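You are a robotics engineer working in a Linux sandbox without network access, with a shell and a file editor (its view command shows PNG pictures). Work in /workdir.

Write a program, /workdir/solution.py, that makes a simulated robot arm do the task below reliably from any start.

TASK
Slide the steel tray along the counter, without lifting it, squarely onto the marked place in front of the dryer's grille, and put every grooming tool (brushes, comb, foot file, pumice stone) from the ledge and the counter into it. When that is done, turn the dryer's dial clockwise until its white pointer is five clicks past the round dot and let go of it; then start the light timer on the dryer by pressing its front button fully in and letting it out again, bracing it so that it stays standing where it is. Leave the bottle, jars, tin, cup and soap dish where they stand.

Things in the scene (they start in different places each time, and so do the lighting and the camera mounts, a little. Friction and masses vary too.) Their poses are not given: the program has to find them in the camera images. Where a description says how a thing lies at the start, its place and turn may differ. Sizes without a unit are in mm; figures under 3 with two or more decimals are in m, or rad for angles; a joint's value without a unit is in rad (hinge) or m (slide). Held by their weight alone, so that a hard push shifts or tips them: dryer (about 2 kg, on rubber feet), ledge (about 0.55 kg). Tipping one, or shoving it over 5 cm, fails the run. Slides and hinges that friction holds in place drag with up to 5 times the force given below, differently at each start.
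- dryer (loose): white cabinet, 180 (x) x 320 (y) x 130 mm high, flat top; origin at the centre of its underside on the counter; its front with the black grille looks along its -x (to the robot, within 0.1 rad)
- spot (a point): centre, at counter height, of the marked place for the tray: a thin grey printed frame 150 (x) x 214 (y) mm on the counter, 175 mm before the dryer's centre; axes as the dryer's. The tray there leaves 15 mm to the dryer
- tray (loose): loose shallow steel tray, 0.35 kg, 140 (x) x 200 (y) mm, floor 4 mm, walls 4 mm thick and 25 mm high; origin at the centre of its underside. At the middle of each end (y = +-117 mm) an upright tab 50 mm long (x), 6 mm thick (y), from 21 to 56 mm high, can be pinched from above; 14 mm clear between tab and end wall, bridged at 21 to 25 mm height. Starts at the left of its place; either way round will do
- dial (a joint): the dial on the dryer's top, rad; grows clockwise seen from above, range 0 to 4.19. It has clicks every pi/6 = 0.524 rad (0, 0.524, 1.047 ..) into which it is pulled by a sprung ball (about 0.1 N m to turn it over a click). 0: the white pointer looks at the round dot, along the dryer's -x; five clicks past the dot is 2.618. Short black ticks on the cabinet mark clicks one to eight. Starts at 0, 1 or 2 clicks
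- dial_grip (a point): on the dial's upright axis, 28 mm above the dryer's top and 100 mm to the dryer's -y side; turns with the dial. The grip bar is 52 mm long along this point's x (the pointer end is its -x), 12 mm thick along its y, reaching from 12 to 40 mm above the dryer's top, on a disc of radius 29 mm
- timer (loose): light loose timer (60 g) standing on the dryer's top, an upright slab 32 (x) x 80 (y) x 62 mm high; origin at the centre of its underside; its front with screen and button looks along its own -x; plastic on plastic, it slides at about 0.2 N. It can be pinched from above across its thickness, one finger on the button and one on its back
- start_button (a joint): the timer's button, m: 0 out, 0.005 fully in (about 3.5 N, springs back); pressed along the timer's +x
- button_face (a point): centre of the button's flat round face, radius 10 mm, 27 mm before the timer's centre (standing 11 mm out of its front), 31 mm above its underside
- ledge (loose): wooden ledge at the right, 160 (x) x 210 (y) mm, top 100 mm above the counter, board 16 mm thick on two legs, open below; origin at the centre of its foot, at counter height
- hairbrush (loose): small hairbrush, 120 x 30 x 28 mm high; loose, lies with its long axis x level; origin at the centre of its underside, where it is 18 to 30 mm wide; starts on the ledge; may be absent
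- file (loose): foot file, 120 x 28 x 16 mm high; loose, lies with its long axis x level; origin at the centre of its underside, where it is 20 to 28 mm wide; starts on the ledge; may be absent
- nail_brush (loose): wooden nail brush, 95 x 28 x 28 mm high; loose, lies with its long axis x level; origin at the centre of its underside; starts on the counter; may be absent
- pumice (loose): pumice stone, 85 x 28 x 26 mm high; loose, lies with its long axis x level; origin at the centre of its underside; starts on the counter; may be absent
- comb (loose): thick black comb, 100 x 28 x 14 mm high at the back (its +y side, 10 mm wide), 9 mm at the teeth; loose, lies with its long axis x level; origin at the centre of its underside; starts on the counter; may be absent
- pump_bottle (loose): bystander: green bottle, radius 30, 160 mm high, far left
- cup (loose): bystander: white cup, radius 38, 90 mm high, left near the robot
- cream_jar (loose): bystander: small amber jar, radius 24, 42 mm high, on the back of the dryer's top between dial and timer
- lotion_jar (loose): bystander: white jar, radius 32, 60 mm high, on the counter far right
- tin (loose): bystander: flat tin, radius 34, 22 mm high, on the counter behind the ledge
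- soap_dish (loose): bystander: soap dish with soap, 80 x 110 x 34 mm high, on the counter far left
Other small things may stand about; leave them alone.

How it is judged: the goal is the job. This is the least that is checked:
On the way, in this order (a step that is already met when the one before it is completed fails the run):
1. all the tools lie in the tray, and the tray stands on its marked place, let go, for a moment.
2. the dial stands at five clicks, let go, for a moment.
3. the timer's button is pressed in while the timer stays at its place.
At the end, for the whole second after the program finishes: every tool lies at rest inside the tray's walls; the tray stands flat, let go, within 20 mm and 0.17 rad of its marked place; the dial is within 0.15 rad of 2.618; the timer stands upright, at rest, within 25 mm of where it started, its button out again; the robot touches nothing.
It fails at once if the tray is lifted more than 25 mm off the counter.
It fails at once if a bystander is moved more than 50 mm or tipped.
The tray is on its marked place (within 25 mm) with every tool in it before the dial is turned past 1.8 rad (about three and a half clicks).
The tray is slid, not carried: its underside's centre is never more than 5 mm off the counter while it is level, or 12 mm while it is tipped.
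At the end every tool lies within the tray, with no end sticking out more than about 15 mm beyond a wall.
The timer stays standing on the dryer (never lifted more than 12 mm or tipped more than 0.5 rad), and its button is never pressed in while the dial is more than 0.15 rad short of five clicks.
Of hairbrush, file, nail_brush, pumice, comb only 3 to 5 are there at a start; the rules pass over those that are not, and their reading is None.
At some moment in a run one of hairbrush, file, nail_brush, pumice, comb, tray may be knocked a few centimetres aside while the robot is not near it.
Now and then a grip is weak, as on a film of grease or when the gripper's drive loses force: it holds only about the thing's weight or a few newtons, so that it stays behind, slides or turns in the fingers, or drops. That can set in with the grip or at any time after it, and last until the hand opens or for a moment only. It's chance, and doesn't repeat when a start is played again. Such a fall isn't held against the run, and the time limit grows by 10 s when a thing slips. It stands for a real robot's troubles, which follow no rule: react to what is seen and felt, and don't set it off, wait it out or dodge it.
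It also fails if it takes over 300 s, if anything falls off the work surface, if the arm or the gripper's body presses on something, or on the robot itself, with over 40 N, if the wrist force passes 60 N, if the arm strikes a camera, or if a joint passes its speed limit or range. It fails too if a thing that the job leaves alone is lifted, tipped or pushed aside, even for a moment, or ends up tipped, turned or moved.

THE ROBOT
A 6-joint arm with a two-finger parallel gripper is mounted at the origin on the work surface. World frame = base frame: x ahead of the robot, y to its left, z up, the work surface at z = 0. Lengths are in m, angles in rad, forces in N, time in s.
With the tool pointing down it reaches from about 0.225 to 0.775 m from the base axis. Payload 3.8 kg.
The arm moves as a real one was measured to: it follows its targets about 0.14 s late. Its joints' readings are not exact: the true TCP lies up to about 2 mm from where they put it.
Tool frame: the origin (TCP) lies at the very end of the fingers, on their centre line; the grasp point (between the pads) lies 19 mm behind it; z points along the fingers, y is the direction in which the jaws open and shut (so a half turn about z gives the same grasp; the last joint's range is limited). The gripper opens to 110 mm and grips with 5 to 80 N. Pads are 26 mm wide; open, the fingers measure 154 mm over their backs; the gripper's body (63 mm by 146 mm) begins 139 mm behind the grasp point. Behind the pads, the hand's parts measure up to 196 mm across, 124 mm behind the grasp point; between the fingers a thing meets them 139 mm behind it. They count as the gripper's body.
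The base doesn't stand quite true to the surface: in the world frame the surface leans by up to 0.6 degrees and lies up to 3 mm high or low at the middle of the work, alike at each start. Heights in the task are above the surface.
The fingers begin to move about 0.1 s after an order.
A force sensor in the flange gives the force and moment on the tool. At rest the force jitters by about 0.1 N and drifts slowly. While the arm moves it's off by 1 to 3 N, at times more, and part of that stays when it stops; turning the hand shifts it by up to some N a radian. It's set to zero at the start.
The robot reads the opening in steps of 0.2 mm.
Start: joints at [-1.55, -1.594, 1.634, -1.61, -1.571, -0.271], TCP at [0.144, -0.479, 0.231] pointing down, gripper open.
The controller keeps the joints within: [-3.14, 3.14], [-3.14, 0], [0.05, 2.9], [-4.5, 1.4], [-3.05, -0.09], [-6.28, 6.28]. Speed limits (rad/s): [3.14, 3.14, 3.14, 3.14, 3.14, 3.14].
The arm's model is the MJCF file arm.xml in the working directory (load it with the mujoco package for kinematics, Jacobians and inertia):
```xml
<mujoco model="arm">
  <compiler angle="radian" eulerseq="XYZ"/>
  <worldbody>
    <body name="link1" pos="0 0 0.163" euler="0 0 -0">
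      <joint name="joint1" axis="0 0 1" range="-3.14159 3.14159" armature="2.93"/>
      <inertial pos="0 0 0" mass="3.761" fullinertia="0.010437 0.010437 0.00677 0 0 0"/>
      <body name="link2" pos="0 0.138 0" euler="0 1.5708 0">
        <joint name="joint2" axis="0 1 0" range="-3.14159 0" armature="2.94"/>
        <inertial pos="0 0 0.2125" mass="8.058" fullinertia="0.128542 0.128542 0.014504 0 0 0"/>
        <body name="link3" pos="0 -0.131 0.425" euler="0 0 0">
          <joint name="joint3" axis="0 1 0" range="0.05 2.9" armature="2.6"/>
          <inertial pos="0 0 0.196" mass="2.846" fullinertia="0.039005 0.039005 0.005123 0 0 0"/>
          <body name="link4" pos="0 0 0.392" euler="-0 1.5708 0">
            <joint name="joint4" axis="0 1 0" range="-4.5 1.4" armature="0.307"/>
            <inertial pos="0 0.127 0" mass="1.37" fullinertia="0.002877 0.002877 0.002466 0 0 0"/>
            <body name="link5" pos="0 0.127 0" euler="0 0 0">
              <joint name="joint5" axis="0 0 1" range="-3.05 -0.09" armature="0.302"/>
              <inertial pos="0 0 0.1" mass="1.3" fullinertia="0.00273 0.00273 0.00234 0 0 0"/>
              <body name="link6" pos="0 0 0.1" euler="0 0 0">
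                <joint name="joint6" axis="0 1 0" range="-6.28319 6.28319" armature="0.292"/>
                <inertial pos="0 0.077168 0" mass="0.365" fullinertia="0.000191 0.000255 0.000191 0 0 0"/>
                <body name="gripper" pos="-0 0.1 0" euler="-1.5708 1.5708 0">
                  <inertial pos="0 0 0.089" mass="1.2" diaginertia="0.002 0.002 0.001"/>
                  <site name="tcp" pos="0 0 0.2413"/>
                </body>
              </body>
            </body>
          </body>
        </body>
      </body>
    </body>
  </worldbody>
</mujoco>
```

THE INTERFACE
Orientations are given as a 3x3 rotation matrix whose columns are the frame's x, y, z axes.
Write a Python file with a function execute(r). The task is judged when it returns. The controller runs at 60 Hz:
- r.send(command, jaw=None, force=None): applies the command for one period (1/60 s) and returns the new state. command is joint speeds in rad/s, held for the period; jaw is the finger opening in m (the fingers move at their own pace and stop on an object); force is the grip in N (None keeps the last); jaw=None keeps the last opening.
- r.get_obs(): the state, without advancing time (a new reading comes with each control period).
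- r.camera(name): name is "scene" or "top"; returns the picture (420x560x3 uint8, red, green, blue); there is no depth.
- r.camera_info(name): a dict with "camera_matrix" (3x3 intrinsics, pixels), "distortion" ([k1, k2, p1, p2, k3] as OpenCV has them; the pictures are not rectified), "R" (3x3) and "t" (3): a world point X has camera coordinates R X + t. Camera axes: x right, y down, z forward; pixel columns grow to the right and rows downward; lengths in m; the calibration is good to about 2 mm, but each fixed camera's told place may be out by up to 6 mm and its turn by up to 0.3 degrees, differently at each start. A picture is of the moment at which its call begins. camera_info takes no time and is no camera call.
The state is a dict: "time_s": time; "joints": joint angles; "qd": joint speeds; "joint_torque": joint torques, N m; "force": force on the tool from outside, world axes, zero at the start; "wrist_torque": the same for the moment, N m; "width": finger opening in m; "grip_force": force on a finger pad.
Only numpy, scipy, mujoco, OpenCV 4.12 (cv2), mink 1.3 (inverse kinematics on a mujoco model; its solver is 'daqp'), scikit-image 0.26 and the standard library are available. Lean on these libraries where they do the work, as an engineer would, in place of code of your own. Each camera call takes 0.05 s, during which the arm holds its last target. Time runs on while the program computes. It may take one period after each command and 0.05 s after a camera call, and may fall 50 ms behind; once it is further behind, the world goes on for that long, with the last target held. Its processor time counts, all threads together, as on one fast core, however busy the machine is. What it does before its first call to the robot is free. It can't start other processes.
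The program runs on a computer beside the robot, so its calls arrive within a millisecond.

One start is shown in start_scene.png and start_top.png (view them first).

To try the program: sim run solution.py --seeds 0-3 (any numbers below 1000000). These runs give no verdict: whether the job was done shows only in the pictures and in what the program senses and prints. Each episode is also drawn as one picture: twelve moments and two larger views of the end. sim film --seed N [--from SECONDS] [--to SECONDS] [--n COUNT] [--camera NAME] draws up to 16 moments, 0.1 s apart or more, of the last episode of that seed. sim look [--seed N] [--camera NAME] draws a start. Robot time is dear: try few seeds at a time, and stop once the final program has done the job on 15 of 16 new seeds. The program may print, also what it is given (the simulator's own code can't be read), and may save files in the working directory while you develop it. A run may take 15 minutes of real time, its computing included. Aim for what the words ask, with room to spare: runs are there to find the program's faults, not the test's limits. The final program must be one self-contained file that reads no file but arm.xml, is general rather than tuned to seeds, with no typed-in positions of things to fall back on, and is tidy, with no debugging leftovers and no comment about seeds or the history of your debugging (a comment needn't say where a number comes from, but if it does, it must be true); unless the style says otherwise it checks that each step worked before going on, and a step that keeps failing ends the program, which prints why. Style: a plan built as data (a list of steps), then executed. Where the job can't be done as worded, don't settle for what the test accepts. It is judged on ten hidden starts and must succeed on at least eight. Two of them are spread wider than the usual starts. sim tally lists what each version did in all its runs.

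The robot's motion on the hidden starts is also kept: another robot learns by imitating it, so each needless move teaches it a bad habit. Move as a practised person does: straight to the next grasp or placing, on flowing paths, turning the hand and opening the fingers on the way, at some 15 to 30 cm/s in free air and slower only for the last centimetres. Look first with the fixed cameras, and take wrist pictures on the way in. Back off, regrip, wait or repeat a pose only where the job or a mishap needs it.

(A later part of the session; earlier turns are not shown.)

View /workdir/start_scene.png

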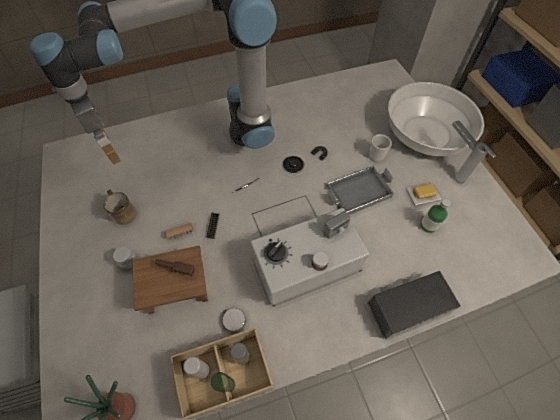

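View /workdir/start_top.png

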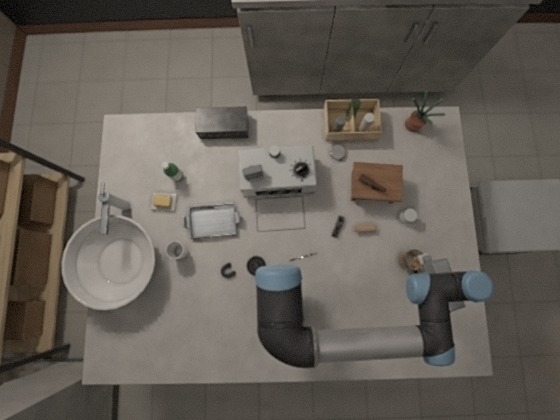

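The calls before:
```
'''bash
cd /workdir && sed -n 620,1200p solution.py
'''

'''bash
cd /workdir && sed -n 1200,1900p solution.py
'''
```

```text
    """The pose of the printed frame: the one, in keeping with the dial's place, that puts it on
    thin dark lines."""
    ridges = cv2.morphologyEx(view.rgb.mean(-1), cv2.MORPH_BLACKHAT, np.ones((5, 5), np.uint8))
    ridges = cv2.GaussianBlur(np.minimum(ridges, 0.3), (0, 0), 0.8) * (1 - view.hidden(others))
    outline = rectangle(0.075, 0.107, 30)[0]
    outline = outline[outline[:, 0] < 0.06]  # the far side is too near the dryer's dark foot

    def by_dial(yaw):
        return np.r_[(dial.origin + rot(yaw) @ (SPOT_ON_DRYER - DIAL_ON_DRYER))[:2], yaw]

    def merit(poses):
        points = np.array([outline @ rot(yaw).T + [x, y, 0] for x, y, yaw in poses])
        discord = ((poses - [by_dial(yaw) for yaw in poses[:, 2]]) ** 2).sum(1)
        return sample(ridges, view.camera.project(points)).mean(1) - 300 * discord

    shifts = list(product(*[np.linspace(-0.006, 0.006, 5)] * 2, [0]))
    return best_of(merit, np.vstack([by_dial(yaw) + shifts for yaw in yaws]), [0.002, 0.002, 0.02])


def hand_hulls(position, R, width):
    """The two fingers, their two mounts and the gripper's body, each as world points."""
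    sides = (-FINGER_HALF_WIDTH, FINGER_HALF_WIDTH)
    profile = list(zip(FINGER_HEIGHTS[:-1], FINGER_THICKNESS))
    finger = np.array([(x, width / 2 + y, -h) for x in sides for h, back in profile
                       for y in (0, back)])
    mount = np.array(list(product((-0.016, 0.016), width / 2 + np.array([0.005, 0.043]),
                                  (-0.12, -0.16))))
    body = np.array(list(product((-0.032, 0.032), (-0.073, 0.073), (-0.158, -0.235))))
    parts = [finger, finger * [1, -1, 1], mount, mount * [1, -1, 1], body]
    return [position + part @ R.T for part in parts]


def sight_fingers(view, position, R, width):
    """(point, pixel): a point between the fingers and where it is seen; None if that is unclear."""
    camera, fine = view.camera, 5
    hulls = hand_hulls(position, R, width)
    pixels = [camera.project(hull) for hull in hulls[:2]]
    corner = np.floor(np.vstack(pixels).min(0)) - 10
    size = (np.ceil(np.vstack(pixels).max(0)) + 11 - corner).astype(int)
    drawing = np.zeros(size[::-1] * fine, np.uint8)
    for outline in pixels:
        fill_hull(drawing, (outline - corner + 0.5) * fine - 0.5, 1)
    drawing = cv2.GaussianBlur(drawing.astype(np.float32), (0, 0), fine * (camera.blur + 0.1))
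    used = np.argwhere(grow(view.camera.mask(hulls[:2]), 5) > grow(view.camera.mask(hulls[2:]), 5))
    rgb, at = view.rgb[tuple(used.T)], (used[:, ::-1] - corner + 0.5) * fine - 0.5
    shading = np.c_[np.ones(len(used)), (used - used.mean(0)) / 20]

    def unexplained(drawn):
        basis = np.hstack([shading, shading * drawn[:, None]])
        return (rgb - basis @ np.linalg.lstsq(basis, rgb, rcond=None)[0]).var() / rgb.var(0).mean()

    shift = np.zeros(2)
    for step in (1.0, 0.2):
        shifts = shift + step * np.array(list(product(range(-4, 5), repeat=2)))
        errors = [unexplained(drawn) for drawn in sample(drawing, at - fine * shifts[:, None])]
        shift = shifts[np.argmin(errors)]
    point = position - 0.03 * R[:, 2]
    return (point, camera.project(point) + shift) if min(errors) < 0.2 else None


def true_cameras(cameras, landmarks, sightings):
    """Correct the cameras' mountings so that they agree with each other and with the robot.

    landmarks: for each, the point at which each camera puts it; sightings: (camera, point, pixel).
    """
    pixels = [[camera.project(p) for camera, p in zip(cameras, points)] for points in landmarks]
    start = np.mean(landmarks, axis=1)
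    spread = np.tile([0.0025] * 3 + [0.003] * 3, len(cameras))

    def residuals(x):
        for camera, correction in zip(cameras, (x[:len(spread)] * spread).reshape(-1, 6)):
            camera.correct(correction)
        points = start + x[len(spread):].reshape(-1, 3) * 0.001
        seen = np.stack([camera.project(points) for camera in cameras], axis=1)
        return np.concatenate([x[:len(spread)], (points - start)[:, 2] / 0.001,
                               (seen - pixels).ravel() / 0.3,
                               *[(c.project(p) - pixel) / 0.45 for c, p, pixel in sightings]])

    x = least_squares(residuals, np.zeros(len(spread) + start.size), loss="soft_l1", f_scale=2).x
    residuals(x)


# ------------------------------------------------------------------------------------- the scene

def area_round(point, reach):
    return point[0] - reach, point[0] + reach, point[1] - reach, point[1] + reach


def has_tool_colours(result):
    light, warm = result.colours.mean(1), warmth(result.colours)
    return {
        "file": light[0] > 1.2 * light[-1] and warm.max() < 0.08,
        "hairbrush": light.max() < 0.8 and warm.min() > 0.04,
        "comb": result.lightness < 0.56 and warm[0] < 0.06,
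        "nail_brush": light[0] > 0.45 and warm[0] > 0.06,
        "pumice": result.lightness > 0.38 and light[0] < 1.0 and warm[0] < 0.05,
    }[result.thing.name]


def is_tool(result):
    """Whether a fit is good enough to prove that a tool is there."""
    least_share, least_gain, most_rest = {
        "file": (0.3, 600, 1.6), "hairbrush": (0.27, 500, 1.6), "comb": (0.36, 450, 1.35),
        "nail_brush": (0.3, 250, 1.5), "pumice": (0.36, 260, 1.1)}[result.thing.name]
    return (result.share > least_share and result.gain > least_gain and has_tool_colours(result)
            and (result.rest < most_rest or result.share > 0.52))


def is_something(result):
    """Whether a fit shows a thing of the tool's size, which may be the tool turned over."""
    return result.share > 0.25 and result.gain > 250


def may_be_tool(result):
    """Whether a fit will do for a tool that is known to be near."""
    return is_something(result) and has_tool_colours(result)


class Scene:
    """What is known of the things on the counter."""

    def __init__(self):
        self.things = {}
        self.spot = self.light = self.clicks = self.first_views = self.first_places = None
        self.last_seen = {}  # (name, camera): the thing's pose, and a view that shows it there

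    def __getitem__(self, name):
        return self.things[name]

    @property
    def tools(self):
        return [name for name in TOOLS if name in self.things]

    def others(self, *names):
        return [thing for name, thing in self.things.items() if name not in names]

    def support(self, thing):
        """What a thing stands on; None for the counter."""
        return self.things.get(DECKS.get(thing.z))

    def surroundings(self, thing):
        """The things that may hide or shade a thing."""
        support = self.support(thing)
        walls = [replace(support, name="tray_walls")] if thing.z == TRAY_FLOOR else []
        return self.others(thing.name, support and support.name) + walls

    def clear_of(self, names, margin):
        return lambda points: np.all([self[name].outside(points) > margin
                                      for name in names if name in self.things], axis=0)

    def refine(self, thing, views, rounds=4, starts=None):
        return fit(thing, views, self.light, self.surroundings(thing), self.support(thing),
                   self.spot, rounds, starts or [(0, 0, 0)])

    def in_tray(self, name, overhang=0.008):
        if name not in self.things or self[name].z != TRAY_FLOOR:
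            return False
        corners = self["tray"].to_local(self[name].to_world(self[name].shape.corners))
        return bool(np.all(np.abs(corners[:, :2]) < TRAY_INSIDE + 0.004 + overhang))

    def tray_on_spot(self):
        distance, angle = self["tray"].offset_from(self.spot)
        return distance < 0.011 and angle < 0.08

    def move_tray(self, pose):
        """Note a new pose of the tray; the tools in it go along."""
        old, new = self["tray"], replace(self["tray"], pose=np.array(pose))
        turn = wrap(new.pose[2] - old.pose[2], np.pi)
        new.pose[2] = old.pose[2] + turn
        self.things = {**self.things, "tray": new}
        for tool in (self[name] for name in self.tools if self[name].z == TRAY_FLOOR):
            place = new.to_world(old.to_local(tool.origin))
            self.things[tool.name] = replace(tool, pose=np.r_[place[:2], tool.pose[2] + turn])

    # The first look

    def survey(self, views, hand):
        """Find everything, from one pair of views. hand: the fingers' place, turn and opening."""
        self.find_fixtures(views, hand)
        dryer, ledge = self["dryer"], self["ledge"]
        x0, x1, y0, y1 = WORK_AREA
        left = (x0, x1, self.spot.pose[1] + 0.08, y1)
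        for name, area in (("tray", left), ("pump_bottle", left), ("soap_dish", left),
                           ("cup", (0.16, 0.45, 0.17, y1))):
            self.add(name, views, area, 0.0, 1, self.clear_of(list(self.things), 0.02))
        self.light = find_light(views, [dryer, ledge, self["pump_bottle"], self["cup"]])
        self.things["tray"] = self.refine(self["tray"], views).thing
        dial = self.refine(self["dial"], views, 2).thing
        self.clicks, self.things["dial"] = self.read_dial(dial, views)
        for name in ("timer", "cream_jar"):
            free = self.clear_of(["dial", "timer"], 0.015)
            self.add(name, views, area_round(dryer.pose, 0.17), DRYER_TOP, 3,
                     lambda points: free(points) & (dryer.outside(points) < -0.01))
        self.face_timer(views)
        for name in ("file", "hairbrush", "comb", "nail_brush", "lotion_jar", "pumice"):
            if name == "lotion_jar":
                self.add(name, views, (x0 + 0.04, x1 - 0.1, y0, ledge.pose[1]), 0.0, 3,
                         self.clear_of(list(self.things), 0.025))
                continue
            level = LEDGE_TOP if name in ("file", "hairbrush") else 0.0
            area = (x0, x1 - 0.06, y0 + 0.12, self["soap_dish"].pose[1])
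            found = self.find_tool(name, views, [level], area,
                                   lambda result: self.is_new_tool(result, views))
            if found:
                self.things[name] = found
        self.first_views, self.first_places = views, dict(self.things)
        for name in ("tray", *self.tools):
            self.remember(name, views)

    def is_new_tool(self, result, views):
        """Whether a fit proves a tool, and cannot as well be a shadow, a rim or another tool."""
        tool = result.thing
        if not is_tool(result) or tool.pose[0] < WORK_AREA[0] - 0.01:
            return False
        if tool.z == LEDGE_TOP:
            return self["ledge"].outside(tool.origin) < -0.01
        if not (self.clear_of(["dryer", *BYSTANDERS], 0.025)(tool.origin)
                and self.clear_of(["ledge", "tray"], 0)(tool.origin)):
            return False
        if tool.name == "comb":
            rival = self.refine(replace(tool, name="pumice"), views, 2, STARTS["pumice"])
            return not rival or result.lightness * result.rest < 0.46 * rival.rest
        if tool.name == "pumice":  # unlike a streak of shadow, it has two ends
            shifted = self.refine(tool, views, 0, [(-0.015, 0, 0), (0.015, 0, 0)])
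            return bool(shifted) and result.share + 1 - shifted.gain / result.gain > 0.62
        return True

    def find_fixtures(self, views, hand):
        """Find the dial, the marked place, the dryer and the ledge, truing the cameras on them."""
        scene, top = views
        x0, x1, y0, y1 = WORK_AREA
        dial = candidates("dial", views, (0.45, x1, -0.35, 0.2), DRYER_TOP)[0][1]
        yaws = np.arange(-0.24, 0.241, 0.015)
        self.set_spot(fit_marked_place(top, dial, yaws, []))
        ledge = candidates("ledge", views, (x0, x1, y0, self.spot.pose[1] - 0.15), 0.0)[0][1]
        dryer = self["dryer"]
        bottle = candidates("pump_bottle", views, (x0, x1, self.spot.pose[1], y1), 0.0)[0][1]
        self.light = find_light(views, [dryer, ledge, bottle])
        dial = self.read_dial(self.refine(dial, [top], 2).thing, [top])[1]
        yaws = dryer.pose[2] + np.arange(-0.045, 0.046, 0.015)

        def landmarks(view):
            seen = self.refine(dial, [view], 5).thing
            frame = Thing("tray", fit_marked_place(view, seen, yaws, [dryer]))
            return [frame.to_world([-0.075, -0.107, 0]), frame.to_world([-0.075, 0, 0]),
                    seen.to_world([0, 0, 0.01]),
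                    self.refine(ledge, [view]).thing.to_world([0, 0, LEDGE_TOP])]

        fingers = sight_fingers(scene, *hand)
        true_cameras([scene.camera, top.camera], np.stack([landmarks(v) for v in views], axis=1),
                     [(scene.camera, *fingers)] if fingers else [])
        self.things["dial"] = self.read_dial(self.refine(dial, views).thing, views)[1]
        self.set_spot(fit_marked_place(top, self["dial"], yaws, [dryer]))
        self.things["ledge"] = self.refine(ledge, views, 3).thing

    def set_spot(self, pose):
        self.spot = Thing("tray", pose)
        centre = self.spot.to_world(-SPOT_ON_DRYER)
        self.things["dryer"] = Thing("dryer", np.r_[centre[:2], pose[2]])

    def add(self, name, views, area, z, tries, allowed):
        """Find a thing that is sure to be there."""
        others = self.surroundings(Thing(name, np.zeros(3), z))
        fits = [self.refine(thing, views, 1)
                for _, thing in candidates(name, views, area, z, others, tries, allowed)]
        if not any(fits):
            raise StepFailed(f"the {name} cannot be seen")
        best = max(filter(None, fits), key=lambda result: result.share).thing
        self.things[name] = self.refine(best, views, 4 if name == "timer" else 1).thing

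    def face_timer(self, views):
        """Turn the timer's pose so that its front is the side on which the button shows."""
        profile = [(-0.019, 0.04), (-0.022, 0.04), (-0.026, 0.04), (-0.027, 0.033), (-0.027, 0.026)]
        rows = np.array([[(x, y + side, z) for side in (-0.016, 0, 0.016)]
                         for x, z in profile for y in (-0.004, 0, 0.004)])

        def evidence(timer):
            total = 0
            for view in views:
                towards_eye = timer.to_local(view.camera.eye) - rows.mean((0, 1))
                facing = -towards_eye[0] / towards_eye[2]
                if facing > -0.25:
                    light = sample(view.rgb, view.camera.project(timer.to_world(rows))).mean(-1)
                    left, button, right = np.log(light + 0.01).T
                    bump = np.maximum(button - np.maximum(left, right),
                                      (np.minimum(left, right) - button) / 2).clip(0)
                    total += np.sort(bump)[-3:].mean() - 0.11 * ramp(facing, 0, 0.25)
            return total

        options = [replace(self["timer"], pose=self["timer"].pose + [0, 0, k]) for k in (0, np.pi)]
        self.things["timer"] = self.refine(max(options, key=evidence), views, 2).thing

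    def read_dial(self, dial, views):
        """(clicks, dial): the click at which the white pointer stands; None if it is hidden."""
        options = [replace(dial, pose=np.r_[dial.pose[:2], self.spot.pose[2] - clicks * CLICK])
                   for clicks in range(9)]
        pointer = [(x, 0, 0.04) for x in np.linspace(-0.021, -0.002, 6)]
        shifts = np.array(list(product(*[np.linspace(-0.003, 0.003, 5)] * 2, [0])))
        lines = np.vstack([option.to_world(pointer) + shifts[:, None] for option in options])
        views = [view for view in views if not sample(view.arm, view.camera.project(lines)).any()]
        if not views:
            return None, dial
        whiteness = sum(sample(view.rgb, view.camera.project(lines)).mean(-1).min(1)
                        .reshape(len(options), -1).max(1) for view in views)
        clicks = int(whiteness.argmax())
        return clicks, options[clicks]

    def find_tool(self, name, views, levels, area, accept):
        """The best acceptable fit of a tool on some levels (heights of supports), or None."""
        rough = []
        for z in levels:
            probe = Thing(name, np.zeros(3), z)
            support, others = self.support(probe), self.surroundings(probe)
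            if support:
                where = area_round(support.pose, support.shape.radius)
                allowed = lambda points: support.outside(points) < 0
            else:
                free = self.clear_of([t.name for t in others if t.name != "ledge"], 0.005)
                where = area
                allowed = lambda points: free(points) & (np.linalg.norm(points, axis=-1) < REACH)
            rough += candidates(name, views, where, z, others, 7, allowed, apart=0.06)
        best, starts = None, STARTS.get(name)
        for score, thing in sorted(rough, key=lambda option: -option[0])[:7]:
            if score < 0.36 or (best and best.share > 0.5 and best.gain > 600):
                break
            result = self.refine(thing, views, 1, starts)
            if not result or result.gain < 130:
                continue
            result = self.refine(result.thing, views, 3, starts if result.share < 0.45 else None)
            result = result and self.refine(result.thing, views, 2, LENGTHWISE)
            if result and (not best or result.gain > best.gain) and accept(result):
                best = result
        return best and best.thing

    # Later looks

    def body(self, name):
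        """The part of a thing by which it is recognised: of the tray, that is its walls."""
        return replace(self[name], name="tray_walls") if name == "tray" else self[name]

    def in_sight(self, name, view):
        """The share of a thing that the arm does not hide."""
        outline = view.camera.mask(self.body(name).hulls())
        return (outline > view.arm).sum() / max(outline.sum(), 1)

    def remember(self, name, views):
        """Keep the views that show most of a thing, to compare later ones with."""
        for view in views:
            if self.in_sight(name, view) > (0.75 if self.earlier(name, view) else 0.5):
                self.last_seen[name, view.camera] = self[name].pose.copy(), view

    def earlier(self, name, view):
        """An earlier view from the same camera that shows a thing at its present pose, or None."""
        pose, before = self.last_seen.get((name, view.camera), (None, None))
        return before if np.array_equal(pose, self[name].pose) else None

    def seems_moved(self, name, views):
        """A quick test whether a thing has left its place; False if the views do not show it."""
        thing = self[name]
        if thing.z == TRAY_FLOOR:
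            result = self.refine(thing, views, 1)
            return bool(result and result.visible > 0.45
                        and (result.share < 0.05 or not has_tool_colours(result)))
        matches = [likeness(self.body(name), self.earlier(name, view), view)
                   for view in views if self.earlier(name, view)]
        matches = [match for match in matches if match is not None]
        if matches and (name == "tray" or not 0.3 < np.mean(matches) < 0.68):
            moved = np.mean(matches) < 0.6
        else:
            result = self.refine(thing, views, 1)
            if not result or result.visible < 0.45:
                return False
            moved = result.share < 0.2 or result.thing.offset_from(thing)[0] > 0.0065
        if not moved:
            self.remember(name, views)
        return moved

    def find_tray(self, views):
        """Look for the tray near where it was; whether it is seen well."""
        tray = self["tray"]
        others = [thing for thing in self.others("tray") if thing.z != TRAY_FLOOR]
        rough = candidates("tray", views, area_round(tray.pose, 0.09), 0.0, others, 2)

        def fit_at(thing, rounds, starts=None):
            trial = copy(self)
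            trial.move_tray(thing.pose)
            return trial.refine(trial["tray"], views, rounds, starts)

        fits = [fit_at(thing, 1) for thing in [tray] + [thing for _, thing in rough]]
        best = max(filter(None, fits), key=lambda result: result.share, default=None)
        best = best and fit_at(best.thing, 3, STARTS["tray"])
        if not best or best.share < 0.15 or best.visible < 0.45:
            return False
        distance, angle = best.thing.offset_from(tray)
        if distance > 0.006 or angle > 0.05:
            self.move_tray(best.thing.pose)
        self.remember("tray", views)
        return True

    def is_scenery(self, tool, views):
        """Whether a place looks as it did at first, when the tool lay elsewhere."""
        if tool.offset_from(self.first_places[tool.name])[0] < 0.02:
            return False
        matches = [likeness(tool, first, view) for first, view in zip(self.first_views, views)]
        return min((match for match in matches if match is not None), default=0) > 0.75

    def find_again(self, name, views, near, reach, test):
        """Look for a fit of a tool near a point that passes a test; whether there is one."""
        def accept(result):
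            return (np.linalg.norm(result.thing.pose[:2] - near[:2]) < reach * 1.4
                    and result.visible > 0.55 and test(result)
                    and not self.is_scenery(result.thing, views))

        levels = [0.0] + [z for z, deck in DECKS.items() if self[deck].outside(near) < reach
                          and (deck != "dryer" or test is is_something)]
        found = self.find_tool(name, views, levels, area_round(near, reach), accept)
        if found:
            self.things[name] = found
            self.remember(name, views)
        return bool(found)


# --------------------------------------------------------------------------------------- the arm

def hand_pose(position, yaw, pitch=0.0, roll=0.0):
    return np.r_[position, yaw, pitch, roll]


def hand_rotation(pose):
    return Rotation.from_euler("ZYX", pose[..., 3:]).as_matrix() * [1, -1, -1]


def path_lengths(path):
    steps = np.diff(path, axis=0) * [1, 1, 1, *[TURN_RADIUS] * 3]
    return np.r_[0, np.cumsum(np.linalg.norm(steps, axis=1))]


def resample(path, along, at):
    return np.array([np.interp(at, along, column) for column in path.T]).T


def timed(path, speed, creep):
    """A path as one pose per control period, slow in its last `creep` metres."""
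    along = path_lengths(path)
    if along[-1] < 1e-4:
        return path[-1:]
    s = np.linspace(0, along[-1], max(int(along[-1] / 0.001), 8))
    ds = s[1]
    bend = np.linalg.norm(np.gradient(np.gradient(
        gaussian_filter1d(resample(path, along, s)[:, :3], 3, axis=0, mode="nearest"),
        ds, axis=0), ds, axis=0), axis=1)
    bend[:12] = bend[-12:] = 0
    limit = np.where(s > s[-1] - creep, CREEP, speed) ** 2  # on the square of the speed
    limit = np.minimum(limit, 1.5 * ACCELERATION / (bend + 1e-6))
    limit[[0, -1]] = 0
    gain = 2 * ACCELERATION * s
    v = np.sqrt(np.minimum(np.minimum.accumulate(limit - gain) + gain,
                           np.minimum.accumulate((limit + gain)[::-1])[::-1] - gain).clip(0))
    t = np.r_[0, np.cumsum(2 * ds / (v[1:] + v[:-1]))]
    progress = np.interp(np.arange(-2 * DT, t[-1] + 3 * DT, DT), t, s)
    progress = gaussian_filter1d(progress, 2, mode="nearest")
    progress = (progress - progress[0]) / (progress[-1] - progress[0]) * s[-1]
    return resample(path, along, progress[1:])


class Arm:
    """The robot, commanded by hand poses."""
    BALL = np.array([d / np.linalg.norm(d) for d in product((-1, 0, 1), repeat=3) if any(d)])

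    def __init__(self, robot):
        self.robot = robot
        self.model = mujoco.MjModel.from_xml_path("arm.xml")
        self.model.body_pos[1] = LEVEL_R.T @ (self.model.body_pos[1] - LEVEL_T)
        self.model.body_quat[1] = mink.SO3.from_matrix(LEVEL_R.T).wxyz
        self.target, self.probe = mink.Configuration(self.model), mink.Configuration(self.model)
        self.task = mink.FrameTask("tcp", "site", position_cost=1.0, orientation_cost=0.3)
        self.limits = [mink.ConfigurationLimit(self.model)]
        self.state = robot.get_obs()
        self.target.update(self.state["joints"])
        position, R, self.jaw = self.hand()
        self.pose = np.r_[position, Rotation.from_matrix(R * [1, -1, -1]).as_euler("ZYX")]
        self.grip = TOOL_GRIP
        self.zeroed_R, self.normal, self.moment = R, 0.3 * np.eye(3), np.zeros(3)
        self.force = np.zeros(3)

    @property
    def width(self):
        return self.state["width"]

    def read_force(self, free):
        """Take off the sensor's offset, which turns with the hand; it is learnt in free air."""
        turned, reading = self.hand()[1] - self.zeroed_R, self.state["force"]
        self.force = reading - turned @ np.linalg.solve(self.normal, self.moment)
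        if free and np.linalg.norm(self.force) < TOUCH_FORCE:
            self.normal += turned.T @ turned
            self.moment += turned.T @ reading

    def hand(self, joints=None):
        """Where the hand is by the joints' readings: position, rotation and opening."""
        self.probe.update(self.state["joints"] if joints is None else joints)
        data = self.probe.data
        return data.site_xpos[0].copy(), data.site_xmat[0].reshape(3, 3).copy(), self.width

    def hulls(self, joints=None):
        """Convex pieces that enclose the arm and the hand."""
        hulls = [hull.mean(0) + (hull - hull.mean(0)) * 1.15
                 for hull in hand_hulls(*self.hand(joints))]
        links, turns = self.probe.data.xpos, self.probe.data.xmat
        elbow = links[2] + 0.425 * turns[2].reshape(3, 3)[:, 2]
        chain = [*links[:3], elbow, *links[3:]]
        radii = (0.085, 0.085, 0.08, 0.08, 0.07, 0.07, 0.065, 0.055)
        return hulls + [np.vstack([a + radius * self.BALL, b + radius * self.BALL])
                        for a, b, radius in zip(chain, chain[1:], radii)]

    def solve(self, configuration, pose, rounds):
        self.task.set_target(mink.SE3.from_rotation_and_translation(
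            mink.SO3.from_matrix(hand_rotation(pose)), pose[:3]))
        for _ in range(rounds):
            speeds = mink.solve_ik(configuration, [self.task], DT, "daqp", 1e-6, limits=self.limits)
            configuration.integrate_inplace(speeds / max(1, np.abs(speeds).max() * DT / 0.4), DT)
        return configuration.q

    def joints_for(self, pose):
        self.probe.update(self.target.q)
        return self.solve(self.probe, pose, 8)

    def step(self, pose=None, free=False):
        """Send the hand towards a pose for one period."""
        self.pose = self.pose if pose is None else np.array(pose)
        before = self.target.q
        speeds = (self.solve(self.target, self.pose, 1) - before) / DT
        speeds /= max(1, np.abs(speeds).max() / 2.7)
        self.target.update(before + speeds * DT)
        self.state = self.robot.send(speeds, jaw=self.jaw, force=self.grip)
        self.read_force(free)

    def wait(self, seconds, until=lambda: False):
        for _ in range(round(seconds / DT)):
            if until():
                break
            self.step()

    def follow(self, path, speed=CRUISE, creep=0.0, watch=None, most_drag=np.inf):
        """Follow a path of hand poses; True if it ended early by touching something.

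        watch is called with the length still to go; if it raises, the hand is stopped first.
        most_drag: the level force that counts as a touch if it lasts.
        """
        poses = timed(path, speed, creep)
        left = path_lengths(poses)[-1] - path_lengths(poses)
        bump = max(BUMP_FORCE, np.linalg.norm(self.force) + TOUCH_FORCE)
        calm, rest, drag = None, self.force[:2], np.zeros(2)
        for i, pose in enumerate(poses):
            self.step(pose, free=speed == CRUISE and 0.04 < left[i] < left[0] - 0.04)
            force = self.force
            if calm is None and left[i] < creep:
                calm = force
            touched_down = calm is not None and force[2] - calm[2] > TOUCH_FORCE
            drag += (force[:2] - rest - drag) / 4
            if touched_down or np.linalg.norm(force) > bump or np.linalg.norm(drag) > most_drag:
                self.recoil(poses[max(i - 9, 0)], force)
                return True
            try:
                if watch:
                    watch(left[i])
            except StepFailed:
                braking = i + np.cumsum(np.linspace(1, 0, 14))
                for slower in resample(poses, np.arange(len(poses)), braking):
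                    self.step(slower)
                raise
        return False

    def recoil(self, pose, force):
        """Take the target back to where the lagging hand is, and a little away from the contact."""
        goal = np.r_[self.hand()[0] + 0.0015 * force / np.linalg.norm(force), pose[3:]]
        for _ in range(3):
            self.step(goal)
        self.wait(0.15)

    def start_closing(self, grip):
        self.jaw, self.grip = 0.0, grip
```

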